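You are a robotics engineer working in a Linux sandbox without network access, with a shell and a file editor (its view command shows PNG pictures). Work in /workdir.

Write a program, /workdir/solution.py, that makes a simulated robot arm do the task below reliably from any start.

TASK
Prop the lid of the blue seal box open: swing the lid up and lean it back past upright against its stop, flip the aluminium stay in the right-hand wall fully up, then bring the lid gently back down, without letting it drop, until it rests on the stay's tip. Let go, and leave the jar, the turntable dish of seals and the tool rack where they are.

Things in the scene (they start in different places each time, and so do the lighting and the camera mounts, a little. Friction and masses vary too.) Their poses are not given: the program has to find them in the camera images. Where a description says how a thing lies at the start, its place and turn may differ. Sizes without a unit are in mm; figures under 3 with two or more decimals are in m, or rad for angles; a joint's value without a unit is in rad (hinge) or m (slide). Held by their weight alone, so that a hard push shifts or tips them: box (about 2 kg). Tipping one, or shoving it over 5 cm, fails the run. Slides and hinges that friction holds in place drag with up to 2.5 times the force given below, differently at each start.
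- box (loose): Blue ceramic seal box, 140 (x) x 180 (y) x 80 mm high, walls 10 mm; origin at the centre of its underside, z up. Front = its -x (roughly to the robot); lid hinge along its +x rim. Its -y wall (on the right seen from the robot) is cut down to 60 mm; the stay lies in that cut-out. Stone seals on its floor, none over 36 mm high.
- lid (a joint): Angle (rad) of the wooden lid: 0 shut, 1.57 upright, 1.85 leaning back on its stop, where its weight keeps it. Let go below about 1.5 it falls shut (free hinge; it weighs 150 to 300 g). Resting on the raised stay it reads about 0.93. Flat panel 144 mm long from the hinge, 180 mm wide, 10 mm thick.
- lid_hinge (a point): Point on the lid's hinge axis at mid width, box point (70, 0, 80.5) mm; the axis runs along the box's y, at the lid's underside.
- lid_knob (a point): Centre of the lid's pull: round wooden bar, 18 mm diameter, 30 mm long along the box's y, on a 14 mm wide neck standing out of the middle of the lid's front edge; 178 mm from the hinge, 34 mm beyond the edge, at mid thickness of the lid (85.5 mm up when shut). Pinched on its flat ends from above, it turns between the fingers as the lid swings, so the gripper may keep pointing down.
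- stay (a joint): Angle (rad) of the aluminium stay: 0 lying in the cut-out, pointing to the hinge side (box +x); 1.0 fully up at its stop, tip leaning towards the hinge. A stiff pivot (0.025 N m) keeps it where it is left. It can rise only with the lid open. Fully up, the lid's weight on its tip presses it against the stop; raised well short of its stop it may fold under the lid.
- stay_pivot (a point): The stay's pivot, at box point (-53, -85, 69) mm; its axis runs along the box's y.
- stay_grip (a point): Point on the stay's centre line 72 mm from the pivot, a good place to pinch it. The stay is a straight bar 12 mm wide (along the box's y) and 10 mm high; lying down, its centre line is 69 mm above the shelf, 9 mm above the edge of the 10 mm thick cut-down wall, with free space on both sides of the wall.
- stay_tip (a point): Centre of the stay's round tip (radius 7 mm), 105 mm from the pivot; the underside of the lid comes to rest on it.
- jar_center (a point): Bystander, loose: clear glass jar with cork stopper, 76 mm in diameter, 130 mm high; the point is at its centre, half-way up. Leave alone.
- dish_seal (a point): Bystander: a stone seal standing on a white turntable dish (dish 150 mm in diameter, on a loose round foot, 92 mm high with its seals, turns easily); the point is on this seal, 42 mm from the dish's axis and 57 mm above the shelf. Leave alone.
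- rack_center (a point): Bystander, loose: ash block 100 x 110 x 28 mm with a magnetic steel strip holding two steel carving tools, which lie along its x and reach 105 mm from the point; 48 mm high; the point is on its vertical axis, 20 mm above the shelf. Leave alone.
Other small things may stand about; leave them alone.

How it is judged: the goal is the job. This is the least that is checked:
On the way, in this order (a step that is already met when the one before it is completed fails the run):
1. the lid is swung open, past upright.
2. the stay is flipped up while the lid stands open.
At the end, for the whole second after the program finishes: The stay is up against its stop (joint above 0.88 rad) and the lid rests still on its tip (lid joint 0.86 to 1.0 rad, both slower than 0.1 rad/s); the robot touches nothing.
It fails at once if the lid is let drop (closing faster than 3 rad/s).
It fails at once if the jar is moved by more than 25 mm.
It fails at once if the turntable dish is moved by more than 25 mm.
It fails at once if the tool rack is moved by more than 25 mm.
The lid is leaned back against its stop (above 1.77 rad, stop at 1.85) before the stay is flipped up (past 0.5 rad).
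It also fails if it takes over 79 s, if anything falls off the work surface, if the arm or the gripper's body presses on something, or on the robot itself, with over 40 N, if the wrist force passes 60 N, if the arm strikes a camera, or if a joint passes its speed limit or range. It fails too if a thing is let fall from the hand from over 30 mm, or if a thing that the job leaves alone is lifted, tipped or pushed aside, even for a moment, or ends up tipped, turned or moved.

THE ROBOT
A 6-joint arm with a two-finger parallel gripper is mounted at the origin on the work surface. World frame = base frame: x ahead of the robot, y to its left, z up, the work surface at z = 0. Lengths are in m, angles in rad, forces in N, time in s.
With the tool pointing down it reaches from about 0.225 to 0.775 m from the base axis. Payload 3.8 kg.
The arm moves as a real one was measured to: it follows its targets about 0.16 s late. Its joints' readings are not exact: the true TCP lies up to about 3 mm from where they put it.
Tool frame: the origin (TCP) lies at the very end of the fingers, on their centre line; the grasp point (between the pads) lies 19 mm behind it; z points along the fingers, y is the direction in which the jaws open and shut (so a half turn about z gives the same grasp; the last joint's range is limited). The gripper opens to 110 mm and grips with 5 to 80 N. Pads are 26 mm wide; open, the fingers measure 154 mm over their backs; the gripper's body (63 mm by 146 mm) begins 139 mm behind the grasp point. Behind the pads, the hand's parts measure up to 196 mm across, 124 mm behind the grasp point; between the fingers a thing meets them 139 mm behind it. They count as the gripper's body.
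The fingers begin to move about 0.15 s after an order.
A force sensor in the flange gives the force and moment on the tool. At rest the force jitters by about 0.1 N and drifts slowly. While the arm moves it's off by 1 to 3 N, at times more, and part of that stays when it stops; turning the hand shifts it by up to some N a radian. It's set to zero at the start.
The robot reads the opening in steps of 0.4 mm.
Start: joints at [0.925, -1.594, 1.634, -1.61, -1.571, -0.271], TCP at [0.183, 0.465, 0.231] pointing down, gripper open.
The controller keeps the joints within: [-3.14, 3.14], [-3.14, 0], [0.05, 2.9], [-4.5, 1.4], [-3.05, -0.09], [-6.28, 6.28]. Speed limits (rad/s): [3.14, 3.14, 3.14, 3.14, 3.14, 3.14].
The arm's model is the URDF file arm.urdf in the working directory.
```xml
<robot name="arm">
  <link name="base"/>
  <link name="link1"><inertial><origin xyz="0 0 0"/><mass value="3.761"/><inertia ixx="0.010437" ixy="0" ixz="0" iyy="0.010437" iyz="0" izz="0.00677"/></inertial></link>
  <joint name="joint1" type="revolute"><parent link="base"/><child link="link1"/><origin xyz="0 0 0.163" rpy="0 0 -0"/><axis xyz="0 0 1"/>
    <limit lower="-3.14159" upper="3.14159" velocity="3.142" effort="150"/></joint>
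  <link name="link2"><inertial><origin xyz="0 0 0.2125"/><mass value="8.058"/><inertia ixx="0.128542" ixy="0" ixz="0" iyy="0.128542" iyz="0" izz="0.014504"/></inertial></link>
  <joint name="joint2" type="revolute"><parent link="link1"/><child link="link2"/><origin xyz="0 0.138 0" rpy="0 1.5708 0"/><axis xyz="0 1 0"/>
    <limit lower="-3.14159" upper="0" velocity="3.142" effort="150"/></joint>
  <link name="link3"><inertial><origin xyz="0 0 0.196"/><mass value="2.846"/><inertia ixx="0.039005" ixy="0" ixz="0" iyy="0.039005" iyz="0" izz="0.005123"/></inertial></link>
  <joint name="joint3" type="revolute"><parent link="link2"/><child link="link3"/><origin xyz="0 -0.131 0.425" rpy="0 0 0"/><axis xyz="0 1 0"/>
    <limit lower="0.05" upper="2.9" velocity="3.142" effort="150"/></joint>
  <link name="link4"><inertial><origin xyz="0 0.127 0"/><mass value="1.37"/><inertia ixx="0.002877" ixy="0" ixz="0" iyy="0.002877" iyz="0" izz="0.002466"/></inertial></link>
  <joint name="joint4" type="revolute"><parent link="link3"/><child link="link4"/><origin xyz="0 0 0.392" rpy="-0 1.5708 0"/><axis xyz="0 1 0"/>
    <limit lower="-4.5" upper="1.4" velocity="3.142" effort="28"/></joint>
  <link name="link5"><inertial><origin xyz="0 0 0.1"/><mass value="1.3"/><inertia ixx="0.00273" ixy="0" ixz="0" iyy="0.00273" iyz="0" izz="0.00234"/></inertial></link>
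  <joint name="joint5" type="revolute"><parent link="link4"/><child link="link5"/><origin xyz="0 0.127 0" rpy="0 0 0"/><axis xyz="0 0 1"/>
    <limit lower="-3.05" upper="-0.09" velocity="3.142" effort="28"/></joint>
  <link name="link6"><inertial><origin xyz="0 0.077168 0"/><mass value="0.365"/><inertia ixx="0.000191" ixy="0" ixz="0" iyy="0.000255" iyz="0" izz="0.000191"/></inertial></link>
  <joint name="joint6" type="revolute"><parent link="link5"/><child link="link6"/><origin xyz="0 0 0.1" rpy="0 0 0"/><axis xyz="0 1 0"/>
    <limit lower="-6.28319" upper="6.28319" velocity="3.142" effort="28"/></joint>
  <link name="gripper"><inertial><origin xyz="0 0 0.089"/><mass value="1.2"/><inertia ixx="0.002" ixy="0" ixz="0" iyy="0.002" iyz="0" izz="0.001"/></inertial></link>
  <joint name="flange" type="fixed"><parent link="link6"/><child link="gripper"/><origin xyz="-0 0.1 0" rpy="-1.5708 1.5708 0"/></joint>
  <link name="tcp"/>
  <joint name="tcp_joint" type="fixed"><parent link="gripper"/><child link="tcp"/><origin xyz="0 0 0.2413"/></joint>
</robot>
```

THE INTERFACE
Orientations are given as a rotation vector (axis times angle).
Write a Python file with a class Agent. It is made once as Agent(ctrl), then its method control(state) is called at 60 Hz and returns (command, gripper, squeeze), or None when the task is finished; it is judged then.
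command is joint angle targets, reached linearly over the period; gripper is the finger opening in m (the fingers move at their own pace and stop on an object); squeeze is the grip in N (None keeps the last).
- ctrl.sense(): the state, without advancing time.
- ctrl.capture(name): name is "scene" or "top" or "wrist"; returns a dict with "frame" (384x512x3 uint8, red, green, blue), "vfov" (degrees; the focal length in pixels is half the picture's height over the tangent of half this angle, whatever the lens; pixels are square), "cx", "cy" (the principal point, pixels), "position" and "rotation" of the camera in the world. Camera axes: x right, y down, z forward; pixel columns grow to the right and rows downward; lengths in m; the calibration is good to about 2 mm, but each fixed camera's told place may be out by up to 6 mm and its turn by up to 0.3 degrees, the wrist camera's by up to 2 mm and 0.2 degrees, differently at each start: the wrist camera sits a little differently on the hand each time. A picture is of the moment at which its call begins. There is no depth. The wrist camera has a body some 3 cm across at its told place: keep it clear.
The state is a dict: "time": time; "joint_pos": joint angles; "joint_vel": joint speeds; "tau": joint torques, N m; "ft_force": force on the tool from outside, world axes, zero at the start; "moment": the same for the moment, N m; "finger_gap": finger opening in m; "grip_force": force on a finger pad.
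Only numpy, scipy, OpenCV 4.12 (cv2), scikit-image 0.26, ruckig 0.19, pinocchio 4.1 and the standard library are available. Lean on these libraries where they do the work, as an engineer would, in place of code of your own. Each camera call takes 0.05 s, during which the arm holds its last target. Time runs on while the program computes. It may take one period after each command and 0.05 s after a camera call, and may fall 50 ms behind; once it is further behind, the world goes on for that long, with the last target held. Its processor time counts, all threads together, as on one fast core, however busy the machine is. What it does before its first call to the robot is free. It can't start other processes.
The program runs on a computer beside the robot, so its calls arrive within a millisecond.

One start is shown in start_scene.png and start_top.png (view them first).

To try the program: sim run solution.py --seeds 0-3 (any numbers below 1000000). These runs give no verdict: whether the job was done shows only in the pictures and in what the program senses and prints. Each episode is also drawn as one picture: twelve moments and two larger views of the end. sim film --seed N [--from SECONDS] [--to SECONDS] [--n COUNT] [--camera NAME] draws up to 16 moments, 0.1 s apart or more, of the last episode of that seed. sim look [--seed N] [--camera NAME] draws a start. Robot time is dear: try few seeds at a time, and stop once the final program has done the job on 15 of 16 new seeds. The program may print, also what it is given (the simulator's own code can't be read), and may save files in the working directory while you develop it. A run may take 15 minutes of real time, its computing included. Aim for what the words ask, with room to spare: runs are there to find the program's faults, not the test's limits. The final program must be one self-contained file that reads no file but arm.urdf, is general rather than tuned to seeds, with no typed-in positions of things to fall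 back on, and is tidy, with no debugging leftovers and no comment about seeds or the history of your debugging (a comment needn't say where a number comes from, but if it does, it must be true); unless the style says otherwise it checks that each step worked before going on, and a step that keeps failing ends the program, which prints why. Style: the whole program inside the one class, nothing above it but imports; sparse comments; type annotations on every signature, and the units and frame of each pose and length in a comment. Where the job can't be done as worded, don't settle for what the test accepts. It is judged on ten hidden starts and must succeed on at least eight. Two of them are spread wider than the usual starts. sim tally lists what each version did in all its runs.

View /workdir/start_scene.png

View /workdir/start_top.png

```bash
cd /workdir; ls -la; sim --help; sim run --help; sim look --help; sim film --help; nproc; python -V
```

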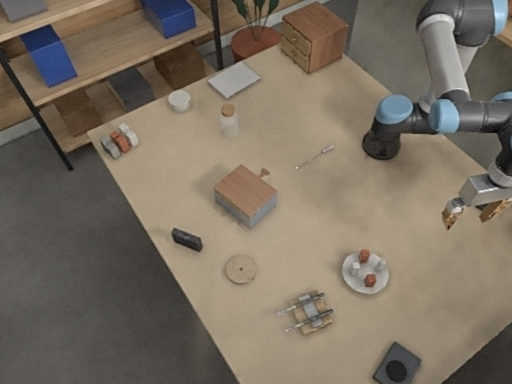

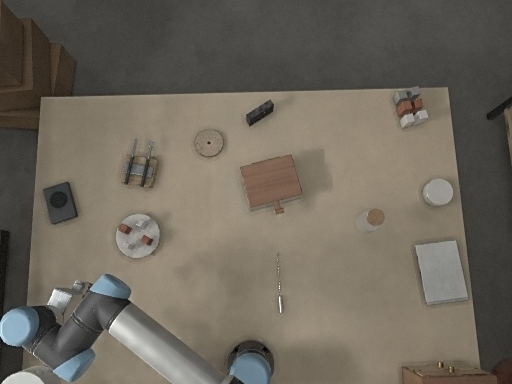

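```text
total 516
drwxr-xr-x  3 agent agent   4096 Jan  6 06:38 .
drwxr-xr-x 23 root  root    4096 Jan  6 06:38 ..
-rw-r--r--  1 agent agent   2853 Jan  1  1970 arm.urdf
drwxr-xr-x  2 agent agent   4096 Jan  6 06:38 pics
-rw-r--r--  1 agent agent 269096 Jan  1  1970 start_scene.png
-rw-r--r--  1 agent agent 241277 Jan  1  1970 start_top.png
usage: sim [-h] {run,look,film,tally} ...

positional arguments:
  {run,look,film,tally}

options:
  -h, --help            show this help message and exit
usage: sim run [-h] [--seeds SEEDS] [--film] program

positional arguments:
  program

options:
  -h, --help     show this help message and exit
  --seeds SEEDS
  --film
usage: sim look [-h] [--seed SEED] [--camera CAMERA]

options:
  -h, --help       show this help message and exit
  --seed SEED
  --camera CAMERA
usage: sim film [-h] [--seed SEED] [--from START] [--to STOP] [--n N]
                [--camera CAMERA]

options:
  -h, --help       show this help message and exit
  --seed SEED
  --from START
  --to STOP
  --n N
  --camera CAMERA
4
Python 3.13.15
```

```bash
cd /workdir; for s in 0 1 2 3 4 5 6 7 8 9 10 11; do sim look --seed $s --camera top; done; sim look --seed 0 --camera wrist; sim look --seed 0; ls pics; sim tally; python -c "import mujoco" ; pip list 2>/dev/null
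```

```text
picture: /workdir/pics/look_1.png
picture: /workdir/pics/look_2.png
picture: /workdir/pics/look_3.png
picture: /workdir/pics/look_4.png
picture: /workdir/pics/look_5.png
picture: /workdir/pics/look_6.png
picture: /workdir/pics/look_7.png
picture: /workdir/pics/look_8.png
picture: /workdir/pics/look_9.png
picture: /workdir/pics/look_10.png
picture: /workdir/pics/look_11.png
picture: /workdir/pics/look_12.png
picture: /workdir/pics/look_13.png
picture: /workdir/pics/look_14.png
look_1.png
look_10.png
look_11.png
look_12.png
look_13.png
look_14.png
look_2.png
look_3.png
look_4.png
look_5.png
look_6.png
look_7.png
look_8.png
look_9.png
no runs yet
```

```bash
cd /workdir; python -c "
import cv2,numpy as np
im=[cv2.imread(f'pics/look_{i}.png') for i in range(1,15)]
print([i.shape for i in im])
cv2.imwrite('m.png',np.vstack([np.hstack(im[r*3:r*3+3]) for r in range(4)]))
cv2.imwrite('m2.png',np.hstack(im[12:14]))
"
```

View /workdir/m.png

View /workdir/m2.png

```text
[(384, 512, 3), (384, 512, 3), (384, 512, 3), (384, 512, 3), (384, 512, 3), (384, 512, 3), (384, 512, 3), (384, 512, 3), (384, 512, 3), (384, 512, 3), (384, 512, 3), (384, 512, 3), (384, 512, 3), (384, 512, 3)]
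```

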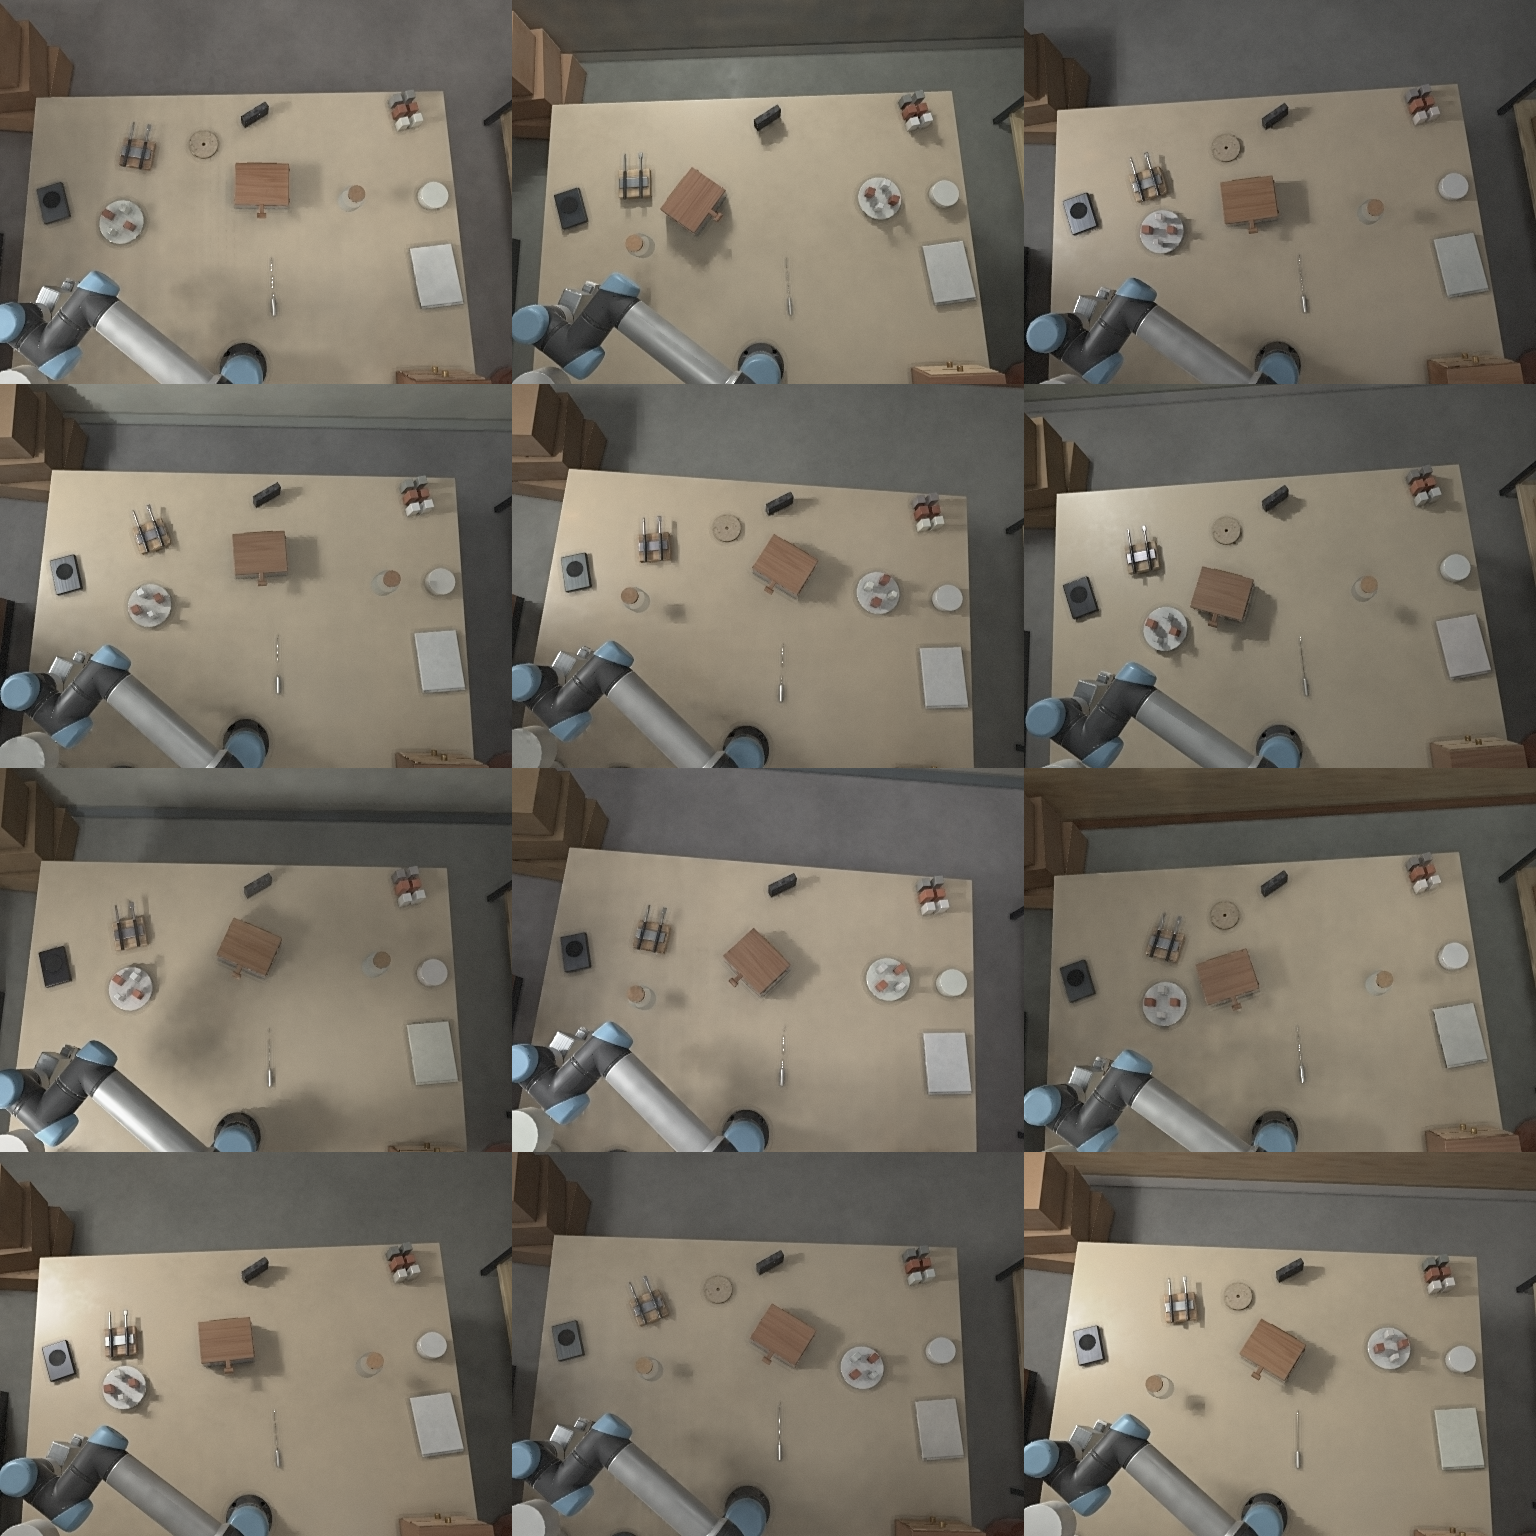

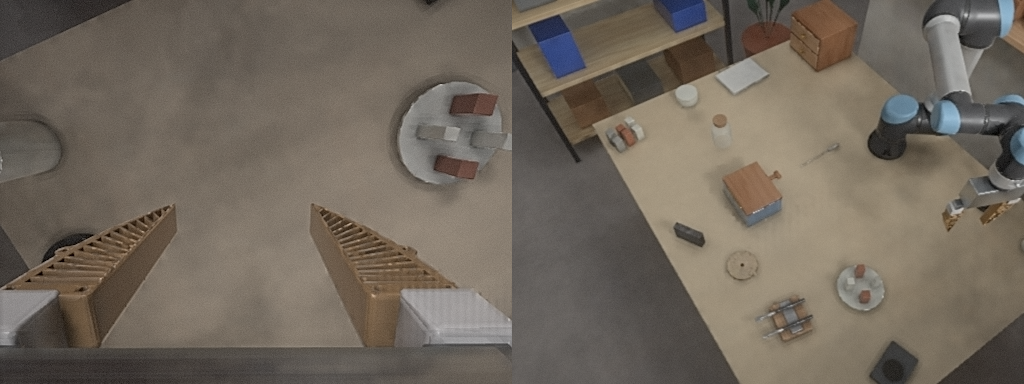

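```bash
cd /workdir; mkdir -p data; cat > probe.py <<'E'
import pickle, time, numpy as np
class Agent:
    def __init__(self, ctrl):
        d={n:ctrl.capture(n) for n in ("top","scene","wrist")}
        d['state']=ctrl.sense()
        pickle.dump(d,open(f"data/p_{time.time_ns()}.pkl","wb"))
        for n in ("top","scene","wrist"):
            print(n,{k:v for k,v in d[n].items() if k!='frame'})
        print(d['state'])
    def control(self,s): return None
E
time sim run probe.py --seeds 1-2; ls data
```

```text
seed 1: ran (1.45 s)
  peaks (forces smoothed over 0.04 s; joint_speed as a share of its limit): {'wrist_N': 0.03, 'joint_speed': 0.0}
  printed:
    top {'vfov': 45.494338945030094, 'cx': 252.4574290406019, 'cy': 191.34603269739648, 'position': array([ 0.22230056, -0.02586079,  1.58949459]), 'rotation': array([-2.06344008,  2.13862316, -0.22826018])}
    scene {'vfov': 48.6424573626591, 'cx': 253.95114212704166, 'cy': 195.7157604799102, 'position': array([0.99901709, 0.62075481, 1.2960123 ]), 'rotation': array([-0.84999803, -2.73854698,  0.78612179])}
    wrist {'vfov': 68.29034656633067, 'cx': 255.95491018255353, 'cy': 186.811098538044, 'position': array([0.22188463, 0.53460987, 0.45248065]), 'rotation': array([ 2.85191281, -0.54226862, -0.06555813])}
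    {'time': 0.15, 'joint_pos': array([ 0.924672, -1.59432 ,  1.633788, -1.610304, -1.570812, -0.271308]), 'joint_vel': array([ 6.62532454e-05, -4.36437429e-04, -2.91790851e-04, -6.02301541e-04,
            8.14546986e-04,  4.65015683e-04]), 'tau': array([-3.50387738e-03, -2.35765174e+01, -2.45535507e+01, -2.79773701e+00,
            1.00297652e-02,  1.42052288e-03]), 'ft_force': array([ 0.068974  , -0.01947111,  0.01774246]), 'moment': array([0.00524186, 0.0013241 , 0.00010654]), 'grip_force': 0.0, 'finger_gap': 0.110495}
seed 2: ran (1.45 s)
  peaks (forces smoothed over 0.04 s; joint_speed as a share of its limit): {'wrist_N': 0.03, 'joint_speed': 0.0}
  printed:
    top {'vfov': 45.494338945030094, 'cx': 252.4574290406019, 'cy': 191.34603269739648, 'position': array([ 0.23372995, -0.00890548,  1.59480399]), 'rotation': array([-2.03172437,  2.18457603, -0.24466132])}
    scene {'vfov': 48.6424573626591, 'cx': 253.95114212704166, 'cy': 195.7157604799102, 'position': array([1.01553199, 0.6483255 , 1.32015612]), 'rotation': array([-0.85386436, -2.7419461 ,  0.81815074])}
    wrist {'vfov': 68.29034656633067, 'cx': 255.95491018255353, 'cy': 186.811098538044, 'position': array([0.22188662, 0.53460797, 0.45248258]), 'rotation': array([ 2.85191281, -0.54226862, -0.06555813])}
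    {'time': 0.15, 'joint_pos': array([ 0.924684, -1.594308,  1.633776, -1.610316, -1.5708  , -0.271296]), 'joint_vel': array([-3.21250283e-04,  4.58513553e-04,  5.59126892e-05, -3.13979544e-04,
            9.11980915e-04, -2.28182776e-04]), 'tau': array([ 3.98671426e-04, -2.35860364e+01, -2.45528018e+01, -2.79852081e+00,
            5.59584148e-03, -1.66365449e-03]), 'ft_force': array([-0.06852621,  0.00015064,  0.04344357]), 'moment': array([-0.0002948 ,  0.0026117 ,  0.00072393]), 'grip_force': 0.0, 'finger_gap': 0.110495}
2 run
p_1799217568015433206.pkl
p_1799217568071826816.pkl

real	0m1.816s
user	0m0.039s
sys	0m0.002s
```

```bash
cd /workdir; cat > t.py <<'E'
import pickle,glob,numpy as np,pinocchio as pin,cv2
np.set_printoptions(precision=4,suppress=True)
m=pin.buildModelFromUrdf('arm.urdf');d=m.createData()
ims=[]
for f in sorted(glob.glob('data/p_*')):
    p=pickle.load(open(f,'rb'))
    pin.framesForwardKinematics(m,d,p['state']['joint_pos']);T=d.oMf[m.getFrameId('tcp')]
    print(T.homogeneous)
    C=pin.SE3(pin.exp3(p['wrist']['rotation']),p['wrist']['position'])
    print((T.inverse()*C).homogeneous)
    ims.append(np.hstack([p[n]['frame'][...,::-1] for n in ('top','scene','wrist')]))
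cv2.imwrite('m.png',np.vstack(ims))
im=cv2.imread('pics/look_2.png')[150:260,130:260]
print(cv2.cvtColor(im,cv2.COLOR_BGR2LAB)[50,::5])
for i in range(1,13):
    im=cv2.imread(f'pics/look_{i}.png'); lab=cv2.cvtColor(im,cv2.COLOR_BGR2LAB)
    ims.append(np.clip((lab[...,1].astype(int)-120)*10,0,255).astype('uint8'))
ims=ims[2:]
cv2.imwrite('m2.png',np.vstack([np.hstack(ims[r*3:r*3+3]) for r in range(4)]))
E
python t.py
```

View /workdir/m2.png

```text
[[-0.3661 -0.9306  0.      0.183 ]
 [-0.9306  0.3661  0.      0.4653]
 [-0.     -0.     -1.      0.2311]
 [ 0.      0.      0.      1.    ]]
[[ 0.0009  0.9708  0.2398 -0.0787]
 [-1.      0.001  -0.     -0.0108]
 [-0.0003 -0.2398  0.9708 -0.2214]
 [ 0.      0.      0.      1.    ]]
[[-0.3661 -0.9306  0.      0.1831]
 [-0.9306  0.3661  0.      0.4653]
 [-0.     -0.     -1.      0.2311]
 [ 0.      0.      0.      1.    ]]
[[ 0.0009  0.9708  0.2397 -0.0787]
 [-1.      0.001  -0.     -0.0108]
 [-0.0003 -0.2397  0.9708 -0.2214]
 [ 0.      0.      0.      1.    ]]
[[ 93 129 136]
 [ 94 129 137]
 [144 128 139]
 [168 128 140]
 [167 129 141]
 [125 135 143]
 [131 137 144]
 [125 137 144]
 [126 137 143]
 [124 137 144]
 [124 137 143]
 [117 138 143]
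 [120 137 143]
 [121 137 144]
 [128 136 143]
 [ 99 134 139]
 [ 83 128 133]
 [107 129 138]
 [170 128 140]
 [172 128 141]
 [168 128 141]
 [172 129 141]
 [168 129 141]
 [170 129 141]
 [172 128 141]
 [170 128 141]]
```

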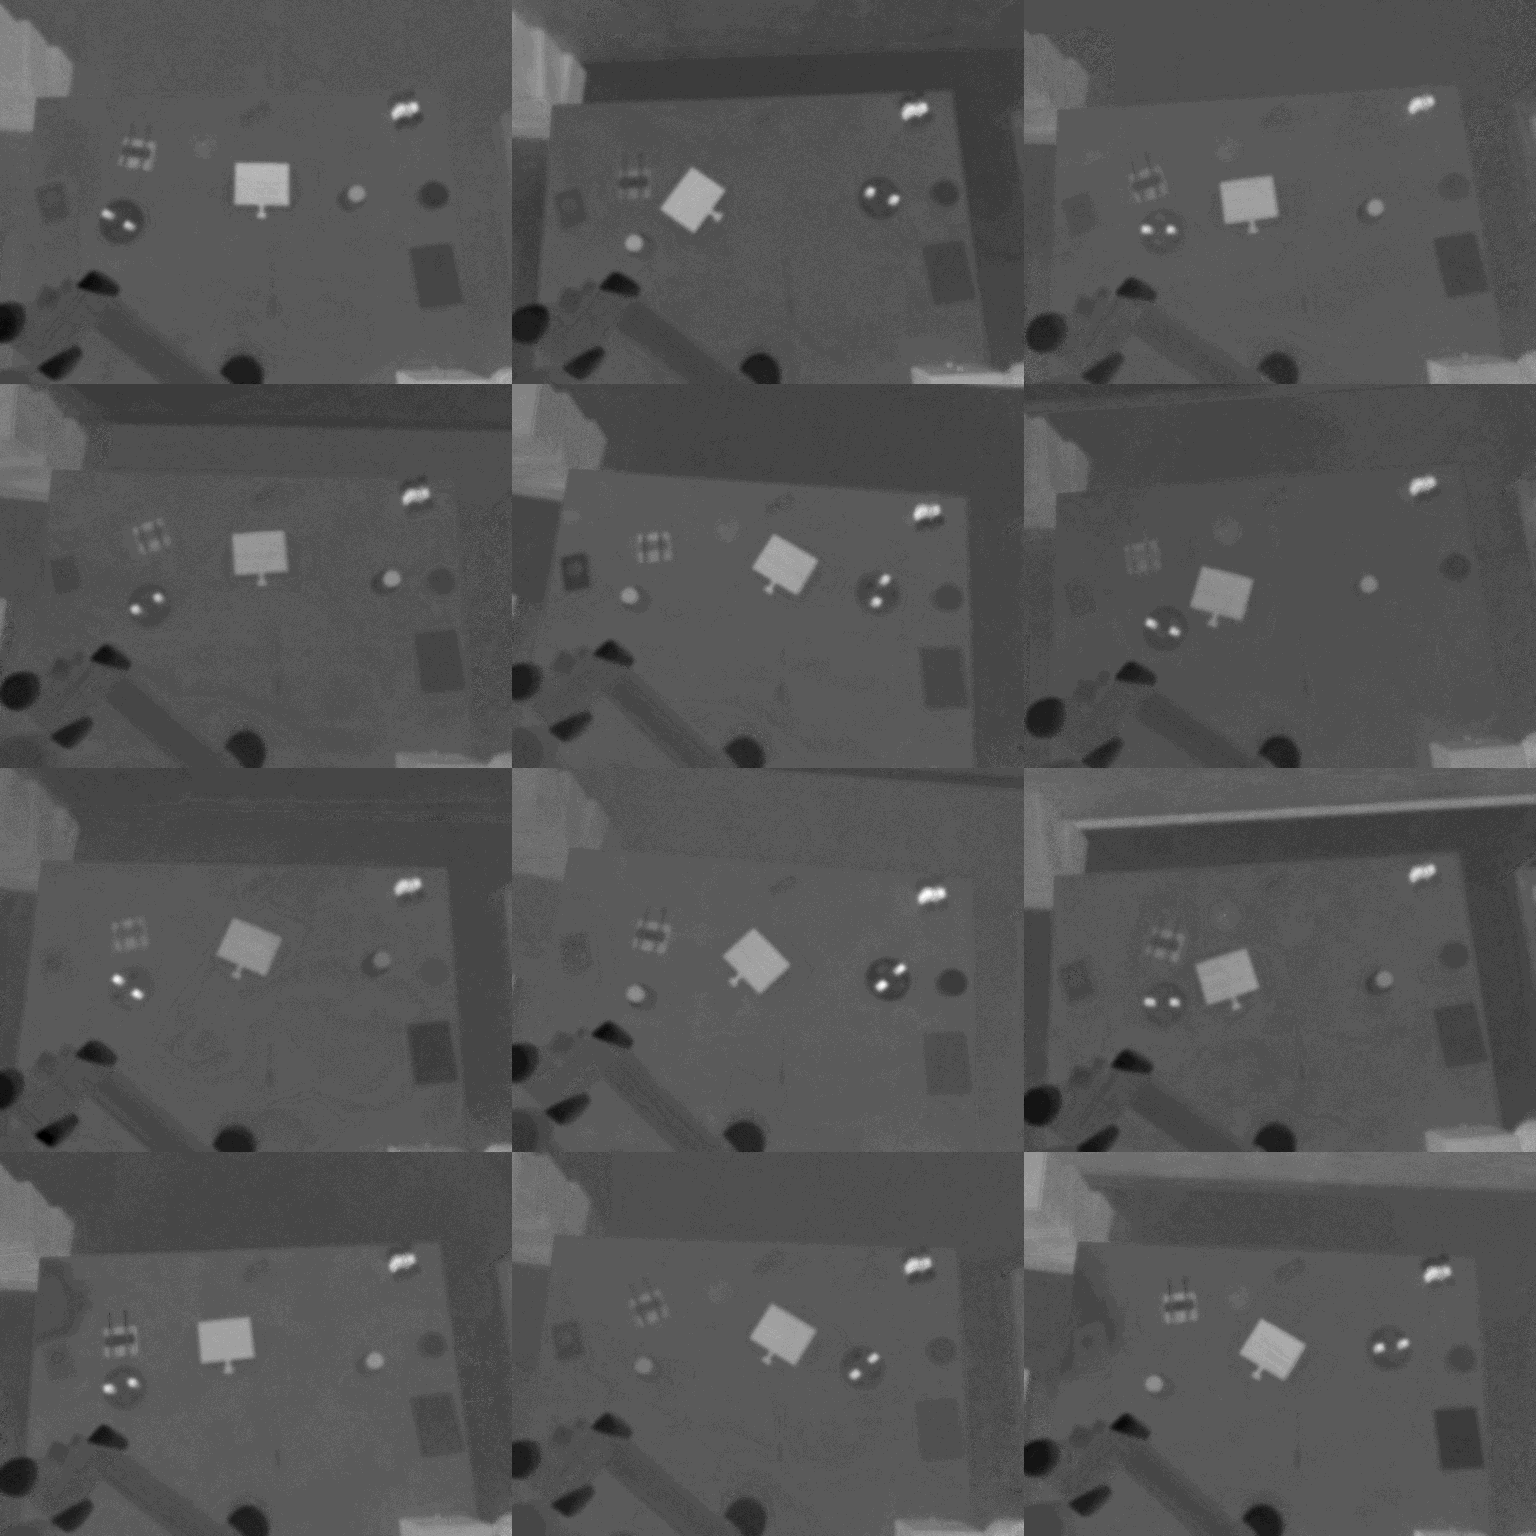

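```bash
cd /workdir; cat > probe2.py <<'E'
import pickle, time, numpy as np, cv2, pinocchio as pin
class Agent:
    def __init__(self, ctrl):
        self.ctrl=ctrl
        self.m=pin.buildModelFromUrdf('arm.urdf');self.d=self.m.createData();self.f=self.m.getFrameId('tcp')
        self.s=ctrl.sense(); self.q=self.s['joint_pos'].copy(); self.g=0.11; self.out={}
        self.gen=self.run()
    def control(self,s):
        self.s=s
        try: next(self.gen)
        except StopIteration:
            pickle.dump(self.out,open(f"data/h_{time.time_ns()}.pkl","wb")); return None
        return self.q,self.g,10.
    def fk(self,q):
        pin.framesForwardKinematics(self.m,self.d,q);return self.d.oMf[self.f].copy()
    def ik(self,T,q):
        for _ in range(30):
            e=pin.log6(self.fk(q).inverse()*T).vector
            if np.linalg.norm(e)<1e-6:break
            J=pin.computeFrameJacobian(self.m,self.d,q,self.f)
            q=q+J.T@np.linalg.solve(J@J.T+1e-6*np.eye(6),e)
        return q
    def move(self,T,dur):
        A=self.fk(self.q);w=pin.log3(A.rotation.T@T.rotation)
        for t in np.linspace(0,1,int(dur*60)):
            s=t**3*(10-15*t+6*t*t)
            self.q=self.ik(pin.SE3(A.rotation@pin.exp3(w*s),A.translation+(T.translation-A.translation)*s),self.q);yield
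        for _ in range(30):yield
    def snap(self,k):
        self.out[k]={n:self.ctrl.capture(n) for n in ("top","scene","wrist")};self.out[k]['state']=self.s
    def run(self):
        self.snap('start');c=self.out['start']['top']
        f=192/np.tan(np.radians(c['vfov'])/2);R=pin.exp3(c['rotation'])
        X,Y=np.meshgrid(np.arange(.2,.9,.002),np.arange(-.5,.5,.002))
        P=(np.stack([X,Y,0*X+.09],-1)-c['position'])@R
        a=cv2.cvtColor(c['frame'].astype('float32')/255,cv2.COLOR_RGB2LAB)[...,1]
        a=cv2.remap(a,(f*P[...,0]/P[...,2]+c['cx']).astype('float32'),(f*P[...,1]/P[...,2]+c['cy']).astype('float32'),1)
        mk=cv2.morphologyEx((a>np.median(a)+3.5).astype('uint8'),cv2.MORPH_OPEN,np.ones((15,15)))
        cs=max(cv2.findContours(mk,0,2)[0],key=cv2.contourArea)
        (u,v),(w,h),an=cv2.minAreaRect(cs)
        yaw=np.radians(an if w<h else an+90);yaw=(yaw+np.pi/2)%np.pi-np.pi/2
        print(.2+u*.002,-.5+v*.002,w*2,h*2,yaw)
        B=pin.SE3(pin.exp3(np.array([0,0,yaw])),np.array([.202+u*.002,-.5+v*.002,0]));self.out['B']=B.homogeneous
        D=np.diag([1.,-1,-1])
        yield from self.move(B*pin.SE3(D,np.array([.055,0,.23])),3.5);self.snap('a')
        yield from self.move(B*pin.SE3(D,np.array([-.108,0,.14])),1.5);self.snap('b')
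        self.g=0.
        for _ in range(80):yield
        self.snap('c');print(self.s)
E
time sim run probe2.py --seeds 1-2; cat > t.py <<'E'
import pickle,glob,numpy as np,cv2
ims=[]
for f in sorted(glob.glob('data/h_*')):
    p=pickle.load(open(f,'rb'))
    ims.append(np.hstack([p[k]['wrist']['frame'][...,::-1] for k in 'abc']))
cv2.imwrite('m.png',np.vstack(ims))
cv2.imwrite('m2.png',cv2.resize(np.vstack([i[:240,100:420] for i in ims]),None,fx=3,fy=3,interpolation=cv2.INTER_CUBIC))
E
python t.py
```

View /workdir/m.png

View /workdir/m2.png

```text
seed 1: ran (9.31 s, 0.07 s of it while the program computed)
  peaks (forces smoothed over 0.04 s; joint_speed as a share of its limit): {'wrist_N': 0.72, 'joint_speed': 0.61}
  printed:
    0.5400663757324219 0.21408752441406254 159.4481201171875 181.6455841064453 0.9218007470574539
    {'time': 7.8583, 'joint_pos': array([-0.012504, -1.575576,  1.851252, -1.84644 , -1.5708  , -4.075944]), 'joint_vel': array([-3.78383132e-04,  1.76686433e-05,  7.87466340e-05,  4.07461956e-04,
            4.43897803e-04,  2.76779576e-04]), 'tau': array([-6.21450811e-04, -2.36297437e+01, -2.37433026e+01, -2.80217673e+00,
            3.53736167e-03, -5.22945458e-03]), 'ft_force': array([-5.12784713,  9.62397627,  0.14678304]), 'moment': array([0.03427649, 0.02464402, 0.18590541]), 'grip_force': 0.0, 'finger_gap': 0.000385}
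seed 2: ran (9.29 s, 0.06 s of it while the program computed)
  peaks (forces smoothed over 0.04 s; joint_speed as a share of its limit): {'wrist_N': 0.72, 'joint_speed': 0.53}
  printed:
    0.5508314819335938 0.05878625488281253 143.19644165039062 179.61012268066406 0.05123716790684729
    {'time': 7.8417, 'joint_pos': array([-0.18456 , -1.689708,  1.957344, -1.838544, -1.570788, -3.377352]), 'joint_vel': array([-9.39623395e-05, -8.58260157e-05,  7.32583830e-04, -1.70871839e-04,
            1.39576159e-03, -3.65729522e-04]), 'tau': array([-3.26484813e-03, -1.84052593e+01, -2.37858477e+01, -2.79973776e+00,
            1.39439557e-02, -4.05502728e-03]), 'ft_force': array([-1.51979188,  2.75462837,  0.01317366]), 'moment': array([-0.03904913, -0.00527927, -0.02429407]), 'grip_force': 0.0, 'finger_gap': 0.000385}
seed 1 drawn, picture: /workdir/pics/film_4_1.png
seed 2 drawn, picture: /workdir/pics/film_4_2.png
2 run

real	0m10.425s
user	0m0.036s
sys	0m0.008s
```

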